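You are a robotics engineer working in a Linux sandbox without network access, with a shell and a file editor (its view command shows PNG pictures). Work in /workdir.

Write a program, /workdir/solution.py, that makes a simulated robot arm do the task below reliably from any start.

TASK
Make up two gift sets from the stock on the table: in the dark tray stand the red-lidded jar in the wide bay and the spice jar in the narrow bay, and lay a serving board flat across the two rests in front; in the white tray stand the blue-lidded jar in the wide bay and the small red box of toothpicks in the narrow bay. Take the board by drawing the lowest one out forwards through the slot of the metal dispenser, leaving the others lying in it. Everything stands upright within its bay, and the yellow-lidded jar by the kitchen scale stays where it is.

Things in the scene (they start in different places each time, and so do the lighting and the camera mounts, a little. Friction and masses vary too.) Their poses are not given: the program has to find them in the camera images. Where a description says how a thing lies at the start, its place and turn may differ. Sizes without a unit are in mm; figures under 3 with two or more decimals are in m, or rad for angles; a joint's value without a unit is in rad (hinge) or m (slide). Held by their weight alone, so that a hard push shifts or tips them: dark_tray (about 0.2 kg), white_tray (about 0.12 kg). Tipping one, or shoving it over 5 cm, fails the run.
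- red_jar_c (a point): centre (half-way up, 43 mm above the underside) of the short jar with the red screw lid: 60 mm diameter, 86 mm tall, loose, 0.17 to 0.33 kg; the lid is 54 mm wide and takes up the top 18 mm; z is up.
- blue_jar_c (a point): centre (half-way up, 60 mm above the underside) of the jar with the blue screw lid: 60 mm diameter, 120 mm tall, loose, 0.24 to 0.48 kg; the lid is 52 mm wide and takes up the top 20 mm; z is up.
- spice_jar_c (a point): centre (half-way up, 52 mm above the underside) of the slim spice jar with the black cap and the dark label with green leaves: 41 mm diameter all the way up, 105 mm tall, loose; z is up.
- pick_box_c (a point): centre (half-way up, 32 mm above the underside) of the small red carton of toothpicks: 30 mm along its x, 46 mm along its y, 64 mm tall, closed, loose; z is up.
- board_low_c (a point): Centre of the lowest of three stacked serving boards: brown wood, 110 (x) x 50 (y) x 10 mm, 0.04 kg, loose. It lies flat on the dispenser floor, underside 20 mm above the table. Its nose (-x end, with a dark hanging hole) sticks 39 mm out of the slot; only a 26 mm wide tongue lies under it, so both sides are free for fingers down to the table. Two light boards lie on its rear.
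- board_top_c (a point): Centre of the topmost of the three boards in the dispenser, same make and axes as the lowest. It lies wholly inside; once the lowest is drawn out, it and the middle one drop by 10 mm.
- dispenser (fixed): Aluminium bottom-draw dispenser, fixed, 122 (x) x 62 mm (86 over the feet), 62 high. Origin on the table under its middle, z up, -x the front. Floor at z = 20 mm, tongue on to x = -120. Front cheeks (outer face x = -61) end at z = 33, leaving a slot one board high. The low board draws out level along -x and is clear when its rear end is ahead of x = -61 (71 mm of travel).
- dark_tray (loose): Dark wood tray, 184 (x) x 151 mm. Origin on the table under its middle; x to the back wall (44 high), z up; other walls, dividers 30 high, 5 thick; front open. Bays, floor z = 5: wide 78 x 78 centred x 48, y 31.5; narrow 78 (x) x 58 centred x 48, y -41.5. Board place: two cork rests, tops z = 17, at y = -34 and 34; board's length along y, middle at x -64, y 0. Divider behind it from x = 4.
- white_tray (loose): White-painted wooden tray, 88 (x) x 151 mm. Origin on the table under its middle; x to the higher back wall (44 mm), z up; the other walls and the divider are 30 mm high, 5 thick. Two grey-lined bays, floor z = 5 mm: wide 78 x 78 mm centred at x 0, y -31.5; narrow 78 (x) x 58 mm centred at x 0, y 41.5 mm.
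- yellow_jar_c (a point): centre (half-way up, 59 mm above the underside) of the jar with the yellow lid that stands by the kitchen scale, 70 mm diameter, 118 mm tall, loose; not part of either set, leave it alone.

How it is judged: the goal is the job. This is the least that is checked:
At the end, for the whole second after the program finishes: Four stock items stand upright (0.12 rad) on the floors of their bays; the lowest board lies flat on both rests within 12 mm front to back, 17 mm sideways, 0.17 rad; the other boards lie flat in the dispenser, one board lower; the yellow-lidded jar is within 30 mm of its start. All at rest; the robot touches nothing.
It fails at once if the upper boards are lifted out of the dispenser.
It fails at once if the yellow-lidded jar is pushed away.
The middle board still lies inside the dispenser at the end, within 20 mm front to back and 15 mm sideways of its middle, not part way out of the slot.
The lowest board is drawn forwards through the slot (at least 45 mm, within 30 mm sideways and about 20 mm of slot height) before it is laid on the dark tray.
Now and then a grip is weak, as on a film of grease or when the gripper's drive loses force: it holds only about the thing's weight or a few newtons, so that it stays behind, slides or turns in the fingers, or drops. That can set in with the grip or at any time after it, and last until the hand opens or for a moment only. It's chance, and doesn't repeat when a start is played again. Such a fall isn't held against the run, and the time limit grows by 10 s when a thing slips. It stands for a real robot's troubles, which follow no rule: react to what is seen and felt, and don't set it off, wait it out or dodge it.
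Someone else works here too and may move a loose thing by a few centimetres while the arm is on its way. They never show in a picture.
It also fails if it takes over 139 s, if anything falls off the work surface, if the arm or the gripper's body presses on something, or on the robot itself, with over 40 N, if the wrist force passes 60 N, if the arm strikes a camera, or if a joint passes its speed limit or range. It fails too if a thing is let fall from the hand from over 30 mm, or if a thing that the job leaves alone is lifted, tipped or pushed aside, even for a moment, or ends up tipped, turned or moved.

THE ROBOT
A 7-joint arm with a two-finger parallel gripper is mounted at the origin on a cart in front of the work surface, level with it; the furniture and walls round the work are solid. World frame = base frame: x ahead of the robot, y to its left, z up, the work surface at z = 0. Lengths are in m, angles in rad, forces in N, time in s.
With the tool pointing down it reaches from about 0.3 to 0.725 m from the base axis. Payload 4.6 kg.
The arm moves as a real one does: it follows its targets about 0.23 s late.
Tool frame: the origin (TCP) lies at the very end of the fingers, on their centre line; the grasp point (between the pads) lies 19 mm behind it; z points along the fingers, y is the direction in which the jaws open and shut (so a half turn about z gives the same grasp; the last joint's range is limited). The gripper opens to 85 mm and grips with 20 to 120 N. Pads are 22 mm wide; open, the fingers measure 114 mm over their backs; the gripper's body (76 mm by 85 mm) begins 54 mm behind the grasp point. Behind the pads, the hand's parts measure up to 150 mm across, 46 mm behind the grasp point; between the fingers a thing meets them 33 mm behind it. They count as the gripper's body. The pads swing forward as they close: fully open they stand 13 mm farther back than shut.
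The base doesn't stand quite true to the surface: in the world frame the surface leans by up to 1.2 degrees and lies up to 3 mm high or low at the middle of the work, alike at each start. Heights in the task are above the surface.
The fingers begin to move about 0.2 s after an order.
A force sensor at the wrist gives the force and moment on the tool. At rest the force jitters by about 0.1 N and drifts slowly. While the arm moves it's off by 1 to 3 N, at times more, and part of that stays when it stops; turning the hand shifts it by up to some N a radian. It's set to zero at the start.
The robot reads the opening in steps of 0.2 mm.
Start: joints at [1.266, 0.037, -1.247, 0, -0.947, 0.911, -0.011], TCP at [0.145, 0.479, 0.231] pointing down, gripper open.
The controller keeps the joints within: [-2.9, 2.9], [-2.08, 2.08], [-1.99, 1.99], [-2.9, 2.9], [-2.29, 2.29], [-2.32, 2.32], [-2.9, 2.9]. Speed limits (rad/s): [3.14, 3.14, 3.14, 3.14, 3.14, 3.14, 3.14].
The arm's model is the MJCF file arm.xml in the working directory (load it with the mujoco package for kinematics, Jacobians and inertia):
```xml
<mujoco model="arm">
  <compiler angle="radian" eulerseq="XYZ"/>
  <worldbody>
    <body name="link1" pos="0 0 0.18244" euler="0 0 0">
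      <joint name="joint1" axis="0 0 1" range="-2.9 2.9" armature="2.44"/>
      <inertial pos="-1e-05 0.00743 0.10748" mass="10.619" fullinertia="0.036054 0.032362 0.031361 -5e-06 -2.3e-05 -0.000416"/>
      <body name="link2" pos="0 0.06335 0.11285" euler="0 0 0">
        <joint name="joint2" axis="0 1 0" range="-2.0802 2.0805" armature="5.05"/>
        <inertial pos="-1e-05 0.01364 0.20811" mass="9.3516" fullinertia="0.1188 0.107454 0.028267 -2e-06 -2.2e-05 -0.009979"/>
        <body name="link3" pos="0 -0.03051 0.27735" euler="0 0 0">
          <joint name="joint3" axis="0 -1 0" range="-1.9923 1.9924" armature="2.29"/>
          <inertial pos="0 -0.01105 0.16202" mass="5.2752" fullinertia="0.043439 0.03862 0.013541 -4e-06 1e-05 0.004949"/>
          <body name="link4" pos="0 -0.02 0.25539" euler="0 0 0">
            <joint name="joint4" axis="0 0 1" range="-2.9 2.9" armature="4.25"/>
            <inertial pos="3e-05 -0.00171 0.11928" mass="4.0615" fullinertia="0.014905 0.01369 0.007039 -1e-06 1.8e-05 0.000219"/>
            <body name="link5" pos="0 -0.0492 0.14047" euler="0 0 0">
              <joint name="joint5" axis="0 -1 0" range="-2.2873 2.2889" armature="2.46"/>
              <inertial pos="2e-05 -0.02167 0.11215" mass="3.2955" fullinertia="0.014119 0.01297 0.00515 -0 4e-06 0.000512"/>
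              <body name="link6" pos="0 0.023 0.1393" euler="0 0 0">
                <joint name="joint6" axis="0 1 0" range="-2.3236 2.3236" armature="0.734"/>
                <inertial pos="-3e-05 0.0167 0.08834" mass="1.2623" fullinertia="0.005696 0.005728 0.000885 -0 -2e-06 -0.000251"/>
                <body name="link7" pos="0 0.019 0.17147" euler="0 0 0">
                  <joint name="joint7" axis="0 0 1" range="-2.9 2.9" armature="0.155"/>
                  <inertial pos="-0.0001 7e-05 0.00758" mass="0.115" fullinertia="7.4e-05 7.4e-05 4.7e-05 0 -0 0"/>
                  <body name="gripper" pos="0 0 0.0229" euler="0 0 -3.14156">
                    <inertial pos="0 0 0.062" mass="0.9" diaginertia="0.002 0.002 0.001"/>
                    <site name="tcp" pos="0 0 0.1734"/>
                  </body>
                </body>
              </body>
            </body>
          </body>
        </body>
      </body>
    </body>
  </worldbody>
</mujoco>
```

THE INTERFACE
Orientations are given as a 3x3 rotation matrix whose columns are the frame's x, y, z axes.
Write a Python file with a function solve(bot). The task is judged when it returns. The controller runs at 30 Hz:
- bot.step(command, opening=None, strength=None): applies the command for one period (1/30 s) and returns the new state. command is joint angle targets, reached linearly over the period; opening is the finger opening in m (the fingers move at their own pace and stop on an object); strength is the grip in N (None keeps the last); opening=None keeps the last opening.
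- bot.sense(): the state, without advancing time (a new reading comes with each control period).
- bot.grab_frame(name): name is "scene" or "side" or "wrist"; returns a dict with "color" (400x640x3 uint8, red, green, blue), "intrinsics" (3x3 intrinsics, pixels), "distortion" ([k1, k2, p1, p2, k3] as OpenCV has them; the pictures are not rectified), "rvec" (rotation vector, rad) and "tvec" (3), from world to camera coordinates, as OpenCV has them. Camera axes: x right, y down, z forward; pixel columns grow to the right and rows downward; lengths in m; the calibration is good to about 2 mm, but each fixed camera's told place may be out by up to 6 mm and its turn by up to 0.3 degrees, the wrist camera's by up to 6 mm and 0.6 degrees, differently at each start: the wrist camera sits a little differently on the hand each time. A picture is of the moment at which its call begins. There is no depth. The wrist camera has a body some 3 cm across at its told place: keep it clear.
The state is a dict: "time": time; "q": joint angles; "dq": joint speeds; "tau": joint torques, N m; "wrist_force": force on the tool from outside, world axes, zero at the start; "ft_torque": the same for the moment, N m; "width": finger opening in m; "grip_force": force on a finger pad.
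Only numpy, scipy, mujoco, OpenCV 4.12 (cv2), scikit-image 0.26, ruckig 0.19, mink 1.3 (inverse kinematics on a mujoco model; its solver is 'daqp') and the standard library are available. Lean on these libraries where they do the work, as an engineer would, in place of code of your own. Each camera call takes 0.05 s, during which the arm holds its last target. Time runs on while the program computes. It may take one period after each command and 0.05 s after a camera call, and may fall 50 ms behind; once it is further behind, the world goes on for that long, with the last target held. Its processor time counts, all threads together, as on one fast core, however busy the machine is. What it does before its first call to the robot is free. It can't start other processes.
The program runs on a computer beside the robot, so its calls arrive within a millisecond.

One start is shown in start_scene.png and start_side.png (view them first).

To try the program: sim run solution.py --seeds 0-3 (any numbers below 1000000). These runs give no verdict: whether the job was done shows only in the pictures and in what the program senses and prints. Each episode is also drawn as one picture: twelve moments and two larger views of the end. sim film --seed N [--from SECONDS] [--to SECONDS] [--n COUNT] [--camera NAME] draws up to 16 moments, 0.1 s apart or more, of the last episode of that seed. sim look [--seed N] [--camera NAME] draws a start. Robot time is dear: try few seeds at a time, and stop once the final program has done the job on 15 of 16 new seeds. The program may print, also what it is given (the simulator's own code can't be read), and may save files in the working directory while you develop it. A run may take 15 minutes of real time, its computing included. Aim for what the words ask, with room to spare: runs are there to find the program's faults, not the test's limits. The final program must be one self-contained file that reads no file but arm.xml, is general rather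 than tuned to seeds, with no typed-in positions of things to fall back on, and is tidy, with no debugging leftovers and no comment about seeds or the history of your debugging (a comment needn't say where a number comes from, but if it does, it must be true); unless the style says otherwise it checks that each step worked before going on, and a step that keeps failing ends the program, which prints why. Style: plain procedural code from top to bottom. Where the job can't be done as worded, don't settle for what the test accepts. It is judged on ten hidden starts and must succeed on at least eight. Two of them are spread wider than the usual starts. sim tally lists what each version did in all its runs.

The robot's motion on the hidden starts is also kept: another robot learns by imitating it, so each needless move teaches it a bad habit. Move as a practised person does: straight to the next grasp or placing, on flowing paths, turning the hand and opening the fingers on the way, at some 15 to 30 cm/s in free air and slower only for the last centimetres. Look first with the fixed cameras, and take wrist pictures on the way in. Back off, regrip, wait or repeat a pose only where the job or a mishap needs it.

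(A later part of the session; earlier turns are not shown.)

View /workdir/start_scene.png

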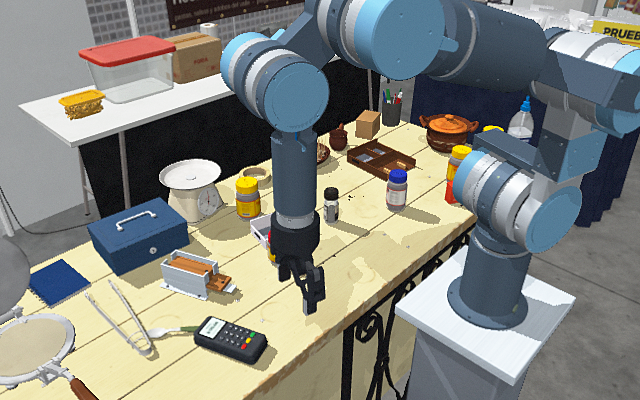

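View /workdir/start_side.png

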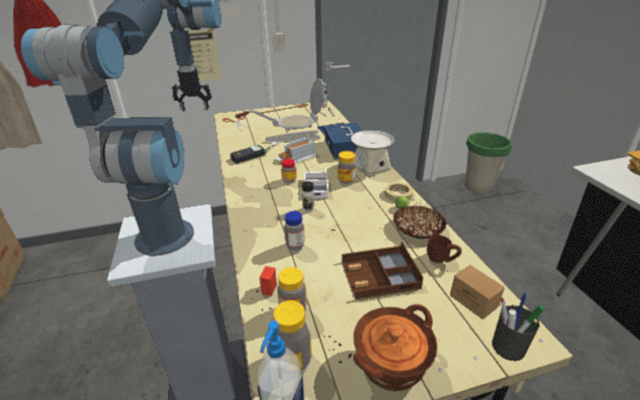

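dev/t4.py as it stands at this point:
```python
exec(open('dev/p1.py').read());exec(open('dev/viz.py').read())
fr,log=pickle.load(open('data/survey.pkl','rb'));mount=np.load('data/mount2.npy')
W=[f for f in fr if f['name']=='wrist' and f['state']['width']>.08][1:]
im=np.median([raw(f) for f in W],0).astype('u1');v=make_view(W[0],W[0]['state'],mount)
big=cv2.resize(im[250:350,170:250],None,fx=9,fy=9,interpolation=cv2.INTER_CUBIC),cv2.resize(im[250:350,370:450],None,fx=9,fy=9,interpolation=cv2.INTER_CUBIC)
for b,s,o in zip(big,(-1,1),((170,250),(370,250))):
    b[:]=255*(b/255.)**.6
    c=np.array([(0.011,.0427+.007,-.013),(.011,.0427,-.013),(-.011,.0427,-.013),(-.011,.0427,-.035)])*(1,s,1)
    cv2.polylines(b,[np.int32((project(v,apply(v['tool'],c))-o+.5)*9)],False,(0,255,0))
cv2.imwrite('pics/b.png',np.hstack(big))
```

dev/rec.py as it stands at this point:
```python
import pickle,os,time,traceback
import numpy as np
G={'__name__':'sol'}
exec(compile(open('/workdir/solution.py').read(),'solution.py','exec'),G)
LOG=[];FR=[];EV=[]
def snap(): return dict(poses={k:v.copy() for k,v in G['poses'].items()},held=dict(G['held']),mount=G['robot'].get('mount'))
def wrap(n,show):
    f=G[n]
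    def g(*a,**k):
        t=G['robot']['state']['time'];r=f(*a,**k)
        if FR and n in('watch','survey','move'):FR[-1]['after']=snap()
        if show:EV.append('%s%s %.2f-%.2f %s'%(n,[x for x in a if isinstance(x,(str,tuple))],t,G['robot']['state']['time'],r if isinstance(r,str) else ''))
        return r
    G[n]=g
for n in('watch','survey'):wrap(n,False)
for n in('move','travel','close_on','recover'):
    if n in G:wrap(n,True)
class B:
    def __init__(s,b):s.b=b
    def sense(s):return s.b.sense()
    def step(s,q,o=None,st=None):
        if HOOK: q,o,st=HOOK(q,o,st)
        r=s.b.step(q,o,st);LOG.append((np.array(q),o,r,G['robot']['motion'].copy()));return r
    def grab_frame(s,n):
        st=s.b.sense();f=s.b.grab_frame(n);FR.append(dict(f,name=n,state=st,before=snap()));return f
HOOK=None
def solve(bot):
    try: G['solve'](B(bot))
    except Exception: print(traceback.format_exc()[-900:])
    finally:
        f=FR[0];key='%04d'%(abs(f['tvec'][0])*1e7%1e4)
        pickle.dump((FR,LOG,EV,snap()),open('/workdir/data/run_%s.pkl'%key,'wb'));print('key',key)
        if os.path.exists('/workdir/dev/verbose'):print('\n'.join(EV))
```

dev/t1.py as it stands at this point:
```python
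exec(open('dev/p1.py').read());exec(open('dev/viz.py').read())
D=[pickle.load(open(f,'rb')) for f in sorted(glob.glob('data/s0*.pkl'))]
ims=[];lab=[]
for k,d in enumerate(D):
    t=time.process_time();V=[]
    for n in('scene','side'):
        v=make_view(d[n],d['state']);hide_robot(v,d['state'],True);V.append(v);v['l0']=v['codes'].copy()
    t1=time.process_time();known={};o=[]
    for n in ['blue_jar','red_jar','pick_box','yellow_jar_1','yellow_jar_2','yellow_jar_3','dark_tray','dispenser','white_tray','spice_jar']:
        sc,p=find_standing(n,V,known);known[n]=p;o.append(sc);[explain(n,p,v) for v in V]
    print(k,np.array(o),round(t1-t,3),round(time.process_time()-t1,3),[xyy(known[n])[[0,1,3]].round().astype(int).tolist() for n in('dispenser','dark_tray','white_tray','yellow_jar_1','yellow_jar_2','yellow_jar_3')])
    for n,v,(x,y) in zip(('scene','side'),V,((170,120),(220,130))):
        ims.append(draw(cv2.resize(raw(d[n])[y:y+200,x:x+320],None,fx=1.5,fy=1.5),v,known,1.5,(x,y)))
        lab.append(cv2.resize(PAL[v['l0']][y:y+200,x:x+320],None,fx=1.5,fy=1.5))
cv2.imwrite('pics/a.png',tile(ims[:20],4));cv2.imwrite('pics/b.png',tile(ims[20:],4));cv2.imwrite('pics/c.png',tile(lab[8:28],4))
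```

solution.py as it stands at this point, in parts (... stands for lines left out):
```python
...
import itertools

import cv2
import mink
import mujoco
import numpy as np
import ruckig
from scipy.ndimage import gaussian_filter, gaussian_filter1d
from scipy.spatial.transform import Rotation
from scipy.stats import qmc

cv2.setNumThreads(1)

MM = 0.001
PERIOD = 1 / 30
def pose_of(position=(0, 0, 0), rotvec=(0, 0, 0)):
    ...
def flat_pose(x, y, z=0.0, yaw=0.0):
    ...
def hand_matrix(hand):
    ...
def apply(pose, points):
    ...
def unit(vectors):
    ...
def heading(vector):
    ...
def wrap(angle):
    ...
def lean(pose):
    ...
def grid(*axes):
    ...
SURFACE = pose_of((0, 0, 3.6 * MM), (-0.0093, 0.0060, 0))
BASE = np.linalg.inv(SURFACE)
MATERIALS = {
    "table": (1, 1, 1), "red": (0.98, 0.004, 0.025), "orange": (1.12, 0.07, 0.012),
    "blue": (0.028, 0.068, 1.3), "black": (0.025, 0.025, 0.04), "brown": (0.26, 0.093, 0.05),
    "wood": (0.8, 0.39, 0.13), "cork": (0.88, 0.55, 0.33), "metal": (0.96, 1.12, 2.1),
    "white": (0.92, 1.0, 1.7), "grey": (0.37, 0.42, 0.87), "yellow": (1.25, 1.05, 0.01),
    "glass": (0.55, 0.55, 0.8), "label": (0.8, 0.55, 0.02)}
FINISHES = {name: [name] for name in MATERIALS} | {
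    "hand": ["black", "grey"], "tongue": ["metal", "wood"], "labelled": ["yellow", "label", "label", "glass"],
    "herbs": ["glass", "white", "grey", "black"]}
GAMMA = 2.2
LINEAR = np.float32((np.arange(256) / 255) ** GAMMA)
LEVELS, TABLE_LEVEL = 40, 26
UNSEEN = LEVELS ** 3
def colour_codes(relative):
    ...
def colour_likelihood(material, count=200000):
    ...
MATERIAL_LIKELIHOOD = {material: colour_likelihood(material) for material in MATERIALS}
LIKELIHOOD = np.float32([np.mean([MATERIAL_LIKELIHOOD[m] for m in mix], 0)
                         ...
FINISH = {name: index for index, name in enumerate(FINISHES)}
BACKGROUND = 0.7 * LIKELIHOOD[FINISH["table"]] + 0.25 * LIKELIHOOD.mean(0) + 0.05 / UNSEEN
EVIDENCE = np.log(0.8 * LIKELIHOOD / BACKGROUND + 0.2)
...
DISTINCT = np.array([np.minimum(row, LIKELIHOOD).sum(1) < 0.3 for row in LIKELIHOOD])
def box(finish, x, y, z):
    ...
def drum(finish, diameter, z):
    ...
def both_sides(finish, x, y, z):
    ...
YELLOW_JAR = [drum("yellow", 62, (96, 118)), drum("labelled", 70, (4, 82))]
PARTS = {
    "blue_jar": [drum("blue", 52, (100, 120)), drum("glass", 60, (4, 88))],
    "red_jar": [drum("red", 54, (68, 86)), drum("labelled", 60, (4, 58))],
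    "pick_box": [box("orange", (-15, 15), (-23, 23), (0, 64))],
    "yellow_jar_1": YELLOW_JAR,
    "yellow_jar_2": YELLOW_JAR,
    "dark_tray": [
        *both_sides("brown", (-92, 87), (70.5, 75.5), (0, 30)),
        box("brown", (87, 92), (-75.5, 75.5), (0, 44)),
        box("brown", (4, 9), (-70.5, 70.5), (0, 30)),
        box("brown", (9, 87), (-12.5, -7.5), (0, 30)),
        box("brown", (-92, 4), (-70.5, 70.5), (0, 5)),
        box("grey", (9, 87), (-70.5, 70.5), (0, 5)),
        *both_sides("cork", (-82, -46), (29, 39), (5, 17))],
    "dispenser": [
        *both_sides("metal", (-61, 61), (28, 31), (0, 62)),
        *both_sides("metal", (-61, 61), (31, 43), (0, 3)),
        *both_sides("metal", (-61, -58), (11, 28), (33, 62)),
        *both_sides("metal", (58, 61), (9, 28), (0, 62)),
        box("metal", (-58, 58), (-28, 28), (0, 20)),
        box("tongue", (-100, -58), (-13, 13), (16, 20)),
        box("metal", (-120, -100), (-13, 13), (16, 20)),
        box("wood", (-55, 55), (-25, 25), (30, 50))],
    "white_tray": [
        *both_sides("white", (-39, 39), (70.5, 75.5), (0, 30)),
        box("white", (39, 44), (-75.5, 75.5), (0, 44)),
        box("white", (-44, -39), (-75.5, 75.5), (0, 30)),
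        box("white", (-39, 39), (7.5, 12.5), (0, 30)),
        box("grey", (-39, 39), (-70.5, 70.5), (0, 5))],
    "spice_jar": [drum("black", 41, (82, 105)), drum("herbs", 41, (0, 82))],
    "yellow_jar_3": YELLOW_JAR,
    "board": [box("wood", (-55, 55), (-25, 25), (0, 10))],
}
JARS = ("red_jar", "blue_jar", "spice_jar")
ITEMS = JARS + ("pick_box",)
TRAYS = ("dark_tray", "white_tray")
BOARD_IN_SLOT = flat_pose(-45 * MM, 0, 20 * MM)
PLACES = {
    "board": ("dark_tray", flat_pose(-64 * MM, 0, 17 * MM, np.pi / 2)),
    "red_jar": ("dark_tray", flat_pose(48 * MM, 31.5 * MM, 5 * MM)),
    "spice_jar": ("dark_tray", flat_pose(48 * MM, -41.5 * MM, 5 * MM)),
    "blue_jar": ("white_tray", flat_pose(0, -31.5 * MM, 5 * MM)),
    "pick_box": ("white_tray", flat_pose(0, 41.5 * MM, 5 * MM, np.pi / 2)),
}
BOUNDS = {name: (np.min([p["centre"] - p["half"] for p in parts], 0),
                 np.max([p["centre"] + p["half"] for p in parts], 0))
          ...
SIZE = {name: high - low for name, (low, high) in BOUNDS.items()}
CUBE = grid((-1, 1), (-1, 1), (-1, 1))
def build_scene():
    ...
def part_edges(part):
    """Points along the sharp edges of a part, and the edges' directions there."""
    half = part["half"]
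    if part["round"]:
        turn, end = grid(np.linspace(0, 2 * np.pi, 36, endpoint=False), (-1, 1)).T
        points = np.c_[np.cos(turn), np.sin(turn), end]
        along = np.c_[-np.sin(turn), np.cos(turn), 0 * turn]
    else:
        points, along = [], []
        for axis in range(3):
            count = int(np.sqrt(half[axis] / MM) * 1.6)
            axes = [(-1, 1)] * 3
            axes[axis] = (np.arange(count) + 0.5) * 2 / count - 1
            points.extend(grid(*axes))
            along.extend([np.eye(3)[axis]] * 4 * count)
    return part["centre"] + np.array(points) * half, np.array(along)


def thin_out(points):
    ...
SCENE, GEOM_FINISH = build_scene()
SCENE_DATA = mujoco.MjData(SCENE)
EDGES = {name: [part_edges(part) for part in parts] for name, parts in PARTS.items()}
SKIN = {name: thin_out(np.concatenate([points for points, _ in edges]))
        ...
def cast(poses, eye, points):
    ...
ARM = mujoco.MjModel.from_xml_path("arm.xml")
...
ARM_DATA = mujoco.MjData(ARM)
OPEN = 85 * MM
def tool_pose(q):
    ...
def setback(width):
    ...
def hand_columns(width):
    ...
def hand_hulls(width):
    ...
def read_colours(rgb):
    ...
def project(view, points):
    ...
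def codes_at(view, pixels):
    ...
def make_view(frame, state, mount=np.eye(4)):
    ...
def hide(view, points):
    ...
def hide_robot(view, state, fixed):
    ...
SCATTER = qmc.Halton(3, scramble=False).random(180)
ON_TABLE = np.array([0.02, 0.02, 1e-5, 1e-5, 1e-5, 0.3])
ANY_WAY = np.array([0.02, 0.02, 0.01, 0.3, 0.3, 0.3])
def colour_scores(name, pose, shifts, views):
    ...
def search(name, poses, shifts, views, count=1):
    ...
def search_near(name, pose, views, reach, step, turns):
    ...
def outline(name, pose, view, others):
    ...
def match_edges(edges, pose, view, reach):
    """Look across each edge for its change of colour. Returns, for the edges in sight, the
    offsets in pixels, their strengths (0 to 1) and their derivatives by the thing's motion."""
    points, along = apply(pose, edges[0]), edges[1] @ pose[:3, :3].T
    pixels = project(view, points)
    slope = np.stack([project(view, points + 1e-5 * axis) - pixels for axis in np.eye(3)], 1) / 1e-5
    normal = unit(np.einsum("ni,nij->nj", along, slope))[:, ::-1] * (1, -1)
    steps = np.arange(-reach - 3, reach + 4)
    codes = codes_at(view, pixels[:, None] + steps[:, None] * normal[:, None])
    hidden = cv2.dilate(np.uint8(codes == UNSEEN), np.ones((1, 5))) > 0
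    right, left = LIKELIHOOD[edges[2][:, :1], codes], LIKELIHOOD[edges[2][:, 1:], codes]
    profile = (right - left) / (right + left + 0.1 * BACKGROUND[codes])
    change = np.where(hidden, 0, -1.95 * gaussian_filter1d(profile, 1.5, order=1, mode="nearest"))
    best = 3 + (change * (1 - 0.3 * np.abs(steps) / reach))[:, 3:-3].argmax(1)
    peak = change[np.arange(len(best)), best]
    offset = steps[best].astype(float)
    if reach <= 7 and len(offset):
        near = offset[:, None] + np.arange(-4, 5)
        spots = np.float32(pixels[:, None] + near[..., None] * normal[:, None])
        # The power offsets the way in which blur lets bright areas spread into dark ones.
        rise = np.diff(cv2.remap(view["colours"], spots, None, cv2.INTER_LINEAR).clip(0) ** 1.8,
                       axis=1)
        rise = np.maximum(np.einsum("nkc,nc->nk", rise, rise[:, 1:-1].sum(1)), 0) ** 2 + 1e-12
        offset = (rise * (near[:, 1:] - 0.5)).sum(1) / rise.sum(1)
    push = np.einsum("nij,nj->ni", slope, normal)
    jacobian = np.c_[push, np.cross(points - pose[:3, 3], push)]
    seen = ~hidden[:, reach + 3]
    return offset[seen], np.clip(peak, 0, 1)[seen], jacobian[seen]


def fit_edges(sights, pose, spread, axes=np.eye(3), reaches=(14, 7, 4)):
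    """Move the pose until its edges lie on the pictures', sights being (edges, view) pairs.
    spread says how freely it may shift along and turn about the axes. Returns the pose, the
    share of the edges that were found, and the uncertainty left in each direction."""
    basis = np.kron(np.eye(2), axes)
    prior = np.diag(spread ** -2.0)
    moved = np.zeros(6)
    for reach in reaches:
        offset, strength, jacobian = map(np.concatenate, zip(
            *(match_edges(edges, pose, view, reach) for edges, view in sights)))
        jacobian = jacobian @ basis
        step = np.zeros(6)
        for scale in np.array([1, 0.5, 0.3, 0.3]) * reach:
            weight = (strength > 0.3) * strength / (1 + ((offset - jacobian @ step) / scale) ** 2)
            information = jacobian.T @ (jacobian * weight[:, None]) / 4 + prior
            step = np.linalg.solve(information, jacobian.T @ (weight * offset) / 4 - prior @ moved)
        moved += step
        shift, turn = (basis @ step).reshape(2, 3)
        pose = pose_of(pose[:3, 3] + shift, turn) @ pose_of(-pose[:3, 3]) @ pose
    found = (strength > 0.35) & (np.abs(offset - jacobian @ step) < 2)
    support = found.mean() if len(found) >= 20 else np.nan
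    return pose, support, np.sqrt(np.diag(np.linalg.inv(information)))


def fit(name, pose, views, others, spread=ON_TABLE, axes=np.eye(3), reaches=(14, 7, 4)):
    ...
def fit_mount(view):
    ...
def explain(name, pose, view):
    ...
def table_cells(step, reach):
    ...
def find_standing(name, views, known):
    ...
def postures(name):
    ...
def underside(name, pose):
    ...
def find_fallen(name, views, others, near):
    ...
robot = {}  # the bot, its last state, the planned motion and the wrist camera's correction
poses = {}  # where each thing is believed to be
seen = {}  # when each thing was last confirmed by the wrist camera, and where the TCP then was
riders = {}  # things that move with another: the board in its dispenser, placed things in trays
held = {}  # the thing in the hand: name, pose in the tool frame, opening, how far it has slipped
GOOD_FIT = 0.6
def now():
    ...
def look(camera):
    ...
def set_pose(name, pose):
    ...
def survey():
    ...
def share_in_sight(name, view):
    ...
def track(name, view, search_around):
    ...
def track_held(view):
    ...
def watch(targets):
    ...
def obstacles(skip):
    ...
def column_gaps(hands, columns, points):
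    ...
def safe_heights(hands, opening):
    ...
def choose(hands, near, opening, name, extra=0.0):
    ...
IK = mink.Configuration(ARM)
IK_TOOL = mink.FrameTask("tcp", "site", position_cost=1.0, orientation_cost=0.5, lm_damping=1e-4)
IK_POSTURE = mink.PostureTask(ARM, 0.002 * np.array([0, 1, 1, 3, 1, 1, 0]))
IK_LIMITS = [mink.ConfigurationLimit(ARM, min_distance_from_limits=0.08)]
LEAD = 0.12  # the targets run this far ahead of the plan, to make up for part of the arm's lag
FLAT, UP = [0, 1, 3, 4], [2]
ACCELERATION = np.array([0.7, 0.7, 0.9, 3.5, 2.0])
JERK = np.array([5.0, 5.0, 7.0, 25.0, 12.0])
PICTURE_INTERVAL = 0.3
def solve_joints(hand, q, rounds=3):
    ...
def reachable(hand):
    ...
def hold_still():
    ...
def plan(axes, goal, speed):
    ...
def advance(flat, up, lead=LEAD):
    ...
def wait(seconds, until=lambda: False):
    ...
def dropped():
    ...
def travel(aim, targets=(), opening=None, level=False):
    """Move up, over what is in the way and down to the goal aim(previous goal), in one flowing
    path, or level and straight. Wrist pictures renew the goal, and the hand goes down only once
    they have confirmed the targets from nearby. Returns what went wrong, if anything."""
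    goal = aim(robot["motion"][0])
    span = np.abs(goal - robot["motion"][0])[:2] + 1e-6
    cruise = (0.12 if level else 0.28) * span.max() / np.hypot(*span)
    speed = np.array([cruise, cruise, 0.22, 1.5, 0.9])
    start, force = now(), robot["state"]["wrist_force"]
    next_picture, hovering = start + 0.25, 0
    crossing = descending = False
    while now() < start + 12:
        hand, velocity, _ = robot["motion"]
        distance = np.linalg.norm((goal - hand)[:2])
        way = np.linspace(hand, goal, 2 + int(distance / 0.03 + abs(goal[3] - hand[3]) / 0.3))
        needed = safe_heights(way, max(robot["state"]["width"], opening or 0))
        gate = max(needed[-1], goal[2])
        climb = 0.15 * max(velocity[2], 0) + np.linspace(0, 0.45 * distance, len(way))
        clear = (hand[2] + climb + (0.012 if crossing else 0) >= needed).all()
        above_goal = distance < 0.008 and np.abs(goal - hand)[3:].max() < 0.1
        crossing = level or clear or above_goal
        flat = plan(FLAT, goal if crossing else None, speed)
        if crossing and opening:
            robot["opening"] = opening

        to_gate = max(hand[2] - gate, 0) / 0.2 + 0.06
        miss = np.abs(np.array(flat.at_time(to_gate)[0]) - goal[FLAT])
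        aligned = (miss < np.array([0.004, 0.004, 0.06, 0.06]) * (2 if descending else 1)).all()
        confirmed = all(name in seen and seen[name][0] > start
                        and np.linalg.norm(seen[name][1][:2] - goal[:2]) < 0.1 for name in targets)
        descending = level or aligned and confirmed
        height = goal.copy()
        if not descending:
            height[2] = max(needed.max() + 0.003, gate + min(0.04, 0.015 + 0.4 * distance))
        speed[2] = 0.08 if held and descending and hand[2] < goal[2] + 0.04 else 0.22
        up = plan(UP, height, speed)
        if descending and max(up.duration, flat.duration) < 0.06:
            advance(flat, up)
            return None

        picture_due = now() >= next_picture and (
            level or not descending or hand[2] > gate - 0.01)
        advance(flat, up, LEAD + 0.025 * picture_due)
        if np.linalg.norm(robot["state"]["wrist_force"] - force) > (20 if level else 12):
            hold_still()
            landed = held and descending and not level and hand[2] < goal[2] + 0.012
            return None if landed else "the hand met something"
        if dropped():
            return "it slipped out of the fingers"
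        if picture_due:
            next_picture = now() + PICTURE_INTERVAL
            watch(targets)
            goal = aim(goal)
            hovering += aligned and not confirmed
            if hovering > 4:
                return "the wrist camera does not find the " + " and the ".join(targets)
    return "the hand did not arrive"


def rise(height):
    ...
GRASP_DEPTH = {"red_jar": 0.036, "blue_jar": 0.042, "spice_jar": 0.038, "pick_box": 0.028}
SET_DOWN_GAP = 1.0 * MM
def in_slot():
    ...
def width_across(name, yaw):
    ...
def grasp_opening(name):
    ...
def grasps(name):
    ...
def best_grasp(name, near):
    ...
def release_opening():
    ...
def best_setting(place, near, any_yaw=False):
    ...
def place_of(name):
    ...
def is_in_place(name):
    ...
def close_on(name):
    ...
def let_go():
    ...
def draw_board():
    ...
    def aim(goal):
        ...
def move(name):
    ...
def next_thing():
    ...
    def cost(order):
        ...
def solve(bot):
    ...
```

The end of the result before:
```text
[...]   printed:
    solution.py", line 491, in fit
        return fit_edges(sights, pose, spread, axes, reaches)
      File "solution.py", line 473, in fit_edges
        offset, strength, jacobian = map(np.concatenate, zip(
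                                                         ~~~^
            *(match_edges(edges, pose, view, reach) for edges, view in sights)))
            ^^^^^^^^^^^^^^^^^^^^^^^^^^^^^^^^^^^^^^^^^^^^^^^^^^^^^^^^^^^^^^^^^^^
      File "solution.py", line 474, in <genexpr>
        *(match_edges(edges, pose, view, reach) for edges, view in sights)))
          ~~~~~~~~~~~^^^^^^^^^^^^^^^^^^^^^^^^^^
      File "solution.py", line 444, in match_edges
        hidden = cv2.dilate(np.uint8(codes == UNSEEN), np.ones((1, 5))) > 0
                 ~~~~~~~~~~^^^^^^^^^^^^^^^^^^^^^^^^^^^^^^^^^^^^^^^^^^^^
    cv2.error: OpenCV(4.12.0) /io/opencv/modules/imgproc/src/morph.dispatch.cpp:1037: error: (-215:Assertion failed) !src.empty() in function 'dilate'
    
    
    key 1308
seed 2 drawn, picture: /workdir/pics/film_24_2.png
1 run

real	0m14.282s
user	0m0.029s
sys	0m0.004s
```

```bash
cd /workdir; python - <<'E'
s=open('solution.py').read()
s=s.replace("hidden = cv2.dilate(np.uint8(codes == UNSEEN), np.ones((1, 5))) > 0","hidden = maximum_filter1d(codes == UNSEEN, 5)").replace("gaussian_filter, gaussian_filter1d","gaussian_filter, gaussian_filter1d, maximum_filter1d")
open('solution.py','w').write(s)
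E
cat > dev/show.py <<'E'
import sys
exec(open('solution.py').read());exec(open('dev/viz.py').read())
FR,LOG,EV,end=pickle.load(open('data/run_%s.pkl'%sys.argv[1],'rb'))
t0,t1=float(sys.argv[2]),float(sys.argv[3]);k=int(sys.argv[4]) if len(sys.argv)>4 else 1
sel=[i for i,f in enumerate(FR) if t0<=f['state']['time']<=t1][::k][:20];ims=[]
for i in sel:
    f=FR[i];a=f.get('after') or (FR[i+1]['before'] if i+1<len(FR) else end)
    v=make_view(f,f['state'],a['mount'] if f['name']=='wrist' else np.eye(4));hide_robot(v,f['state'],f['name']!='wrist')
    im=raw(f);im[cv2.morphologyEx(np.uint8(v['codes']==UNSEEN),cv2.MORPH_GRADIENT,np.ones((2,2)))>0]=(255,128,0)
    draw(im,v,a['poses']);cv2.putText(im,'%.2f'%f['state']['time'],(5,25),0,.9,(0,0,255),2)
    ims.append(im if len(sel)<=12 else cv2.resize(im,None,fx=.75,fy=.75,interpolation=cv2.INTER_AREA))
cv2.imwrite('pics/a.png',tile(ims,3 if len(sel)<=12 else 4))
E
sim run dev/rec.py --seeds 2;  python dev/show.py 1308 0 8
```

View /workdir/pics/a.png

```text
seed 2: ran (5.28 s, 0.35 s of it while the program computed)
  peaks (forces smoothed over 0.04 s; joint_speed as a share of its limit): {'wrist_N': 1.42, 'joint_speed': 0.21}
  printed:
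    board: the wrist camera does not find the dispenser and the board
    key 1308
    travel[('dispenser', 'board')] 0.00-2.97 the wrist camera does not find the dispenser and the board
    move['board'] 0.00-2.97 the wrist camera does not find the dispenser and the board
seed 2 drawn, picture: /workdir/pics/film_25_2.png
1 run
```

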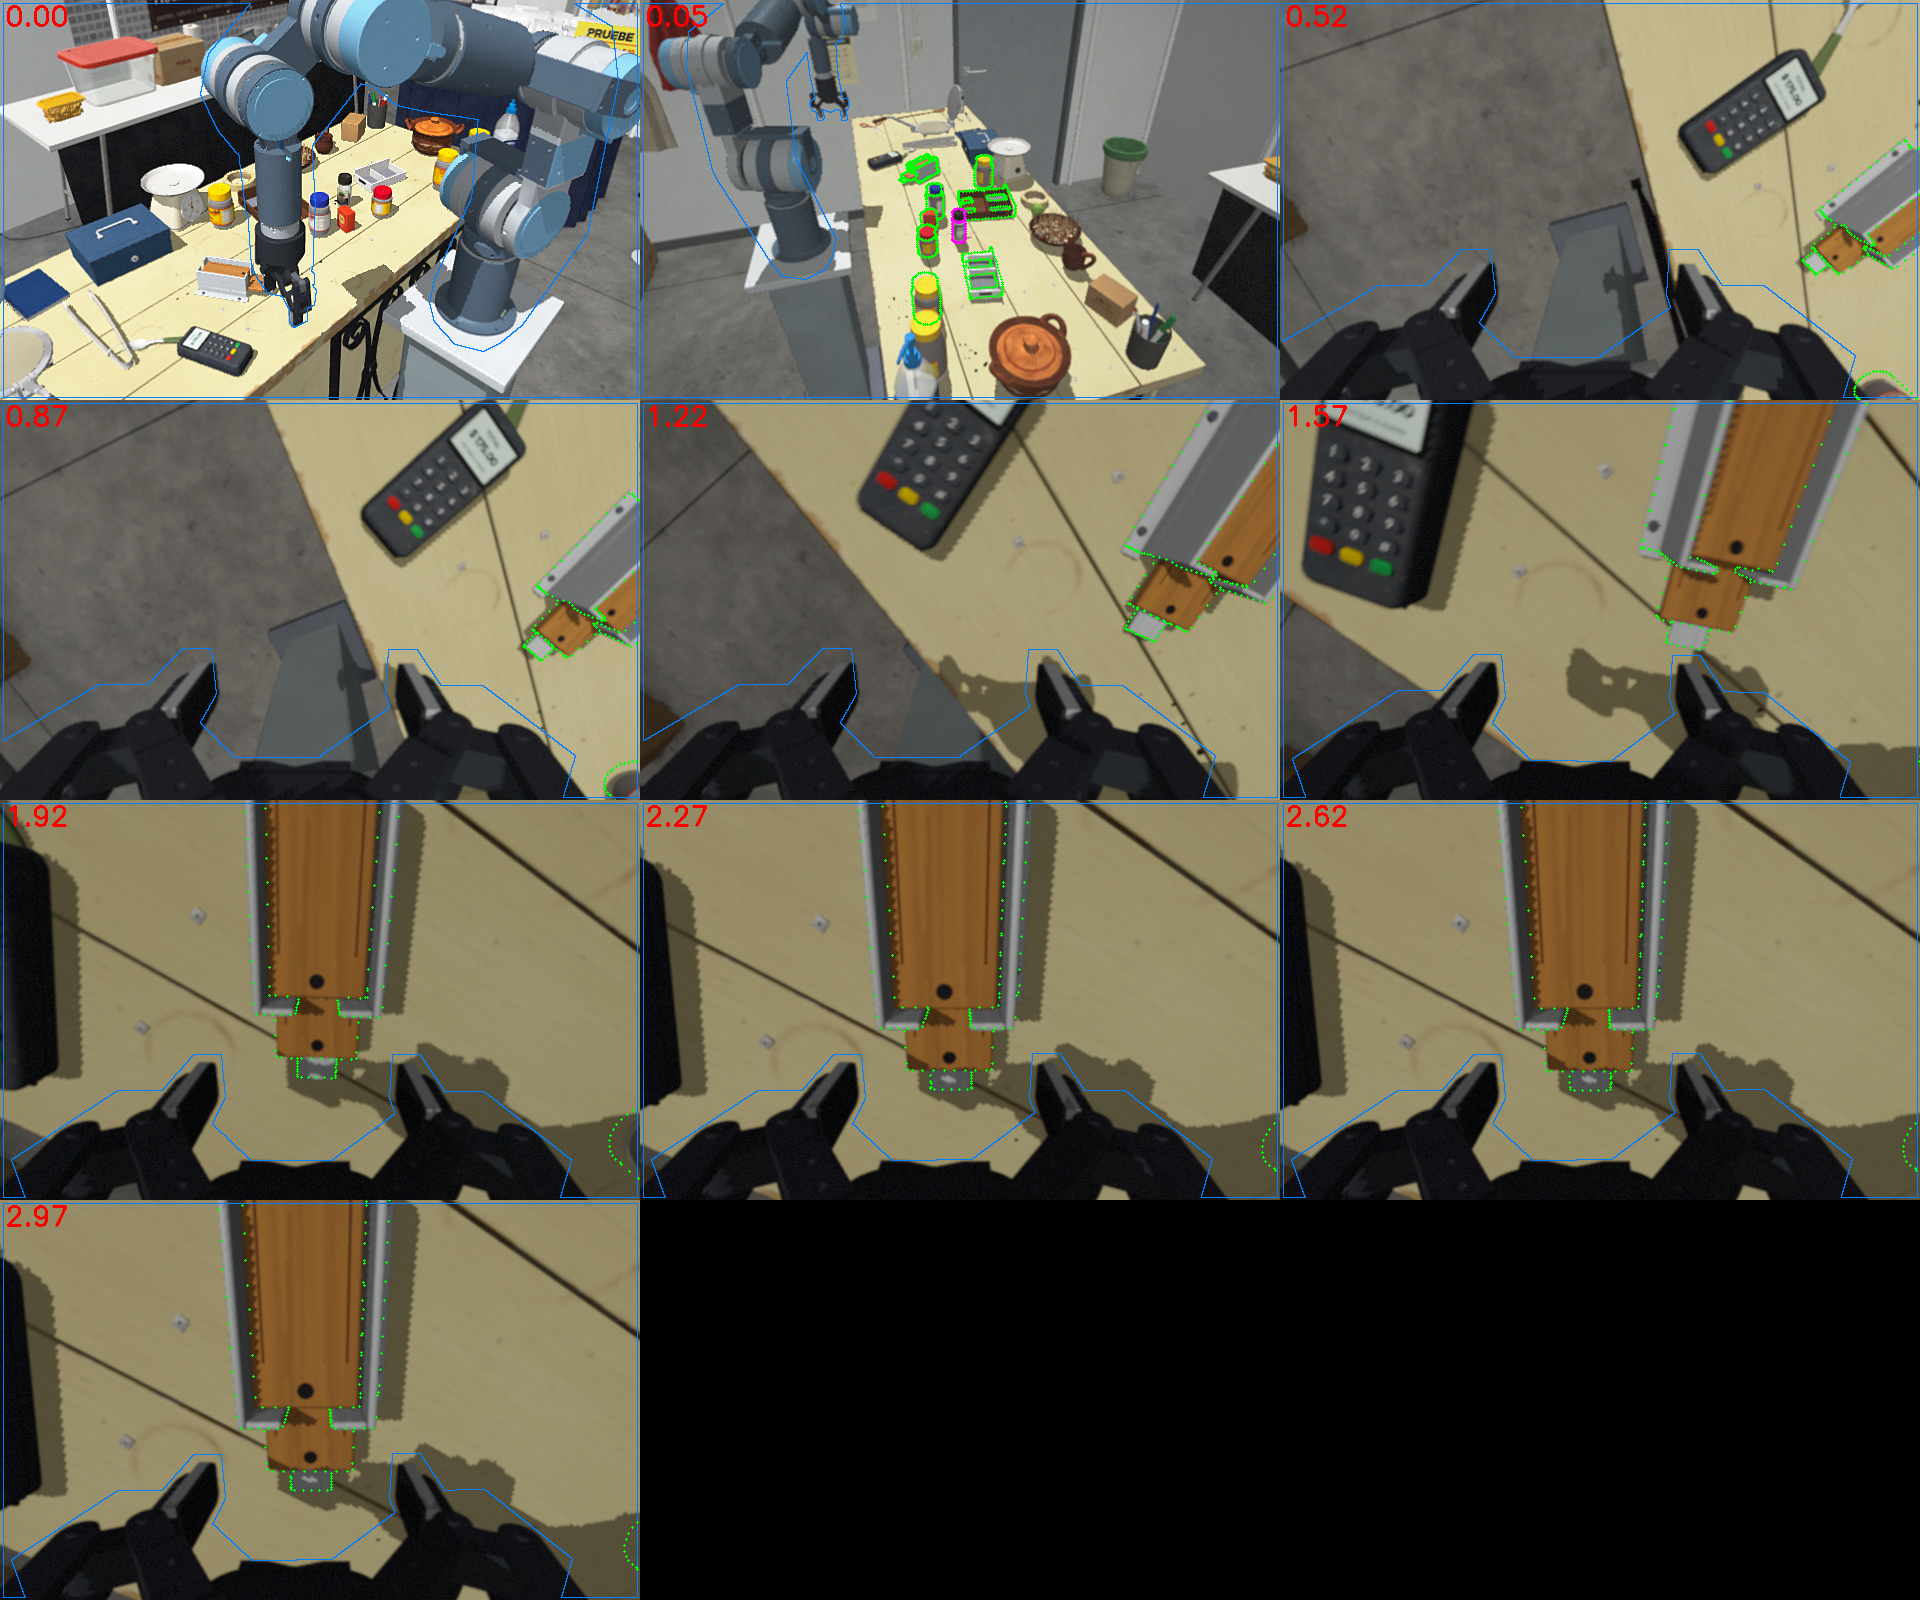

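```bash
cd /workdir; python - <<'E'
s=open('solution.py').read()
s=s.replace("count = int(np.sqrt(half[axis] / MM) * 1.6)","count = int(np.sqrt(half[axis] / MM) * 2)").replace("if len(found) >= 20","if len(found) >= 12")
s=s.replace('''            height[2] = max(needed.max() + 0.003, gate + min(0.04, 0.015 + 0.4 * distance))
''','''            funnel = gate + 0.015 + 0.4 * distance
            height[2] = max(needed.max() + 0.003, min(funnel, max(gate + 0.04, hand[2])))
''')
open('solution.py','w').write(s)
E
sim run dev/rec.py --seeds 2;  python dev/show.py 1308 2 12
```

View /workdir/pics/a.png

```text
seed 2: ran (12.52 s, 0.72 s of it while the program computed)
  peaks (forces smoothed over 0.04 s; joint_speed as a share of its limit): {'wrist_N': 16.91, 'joint_speed': 0.42}; upsets: ['red_jar was moved 19 mm at 8.4 s']
  printed:
    pick_box: the hand met something
    key 1308
    travel[('dispenser', 'board')] 0.00-2.23 
    close_on['board'] 2.23-2.73 
    travel[] 2.73-3.70 
    travel[('dark_tray',)] 3.70-6.62 
    move['board'] 0.00-6.92 
    travel[('pick_box',)] 6.92-9.65 
    close_on['pick_box'] 9.65-10.05 
    travel[('white_tray',)] 10.05-10.22 the hand met something
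    move['pick_box'] 6.92-10.22 the hand met something
seed 2 drawn, picture: /workdir/pics/film_26_2.png
1 run
```

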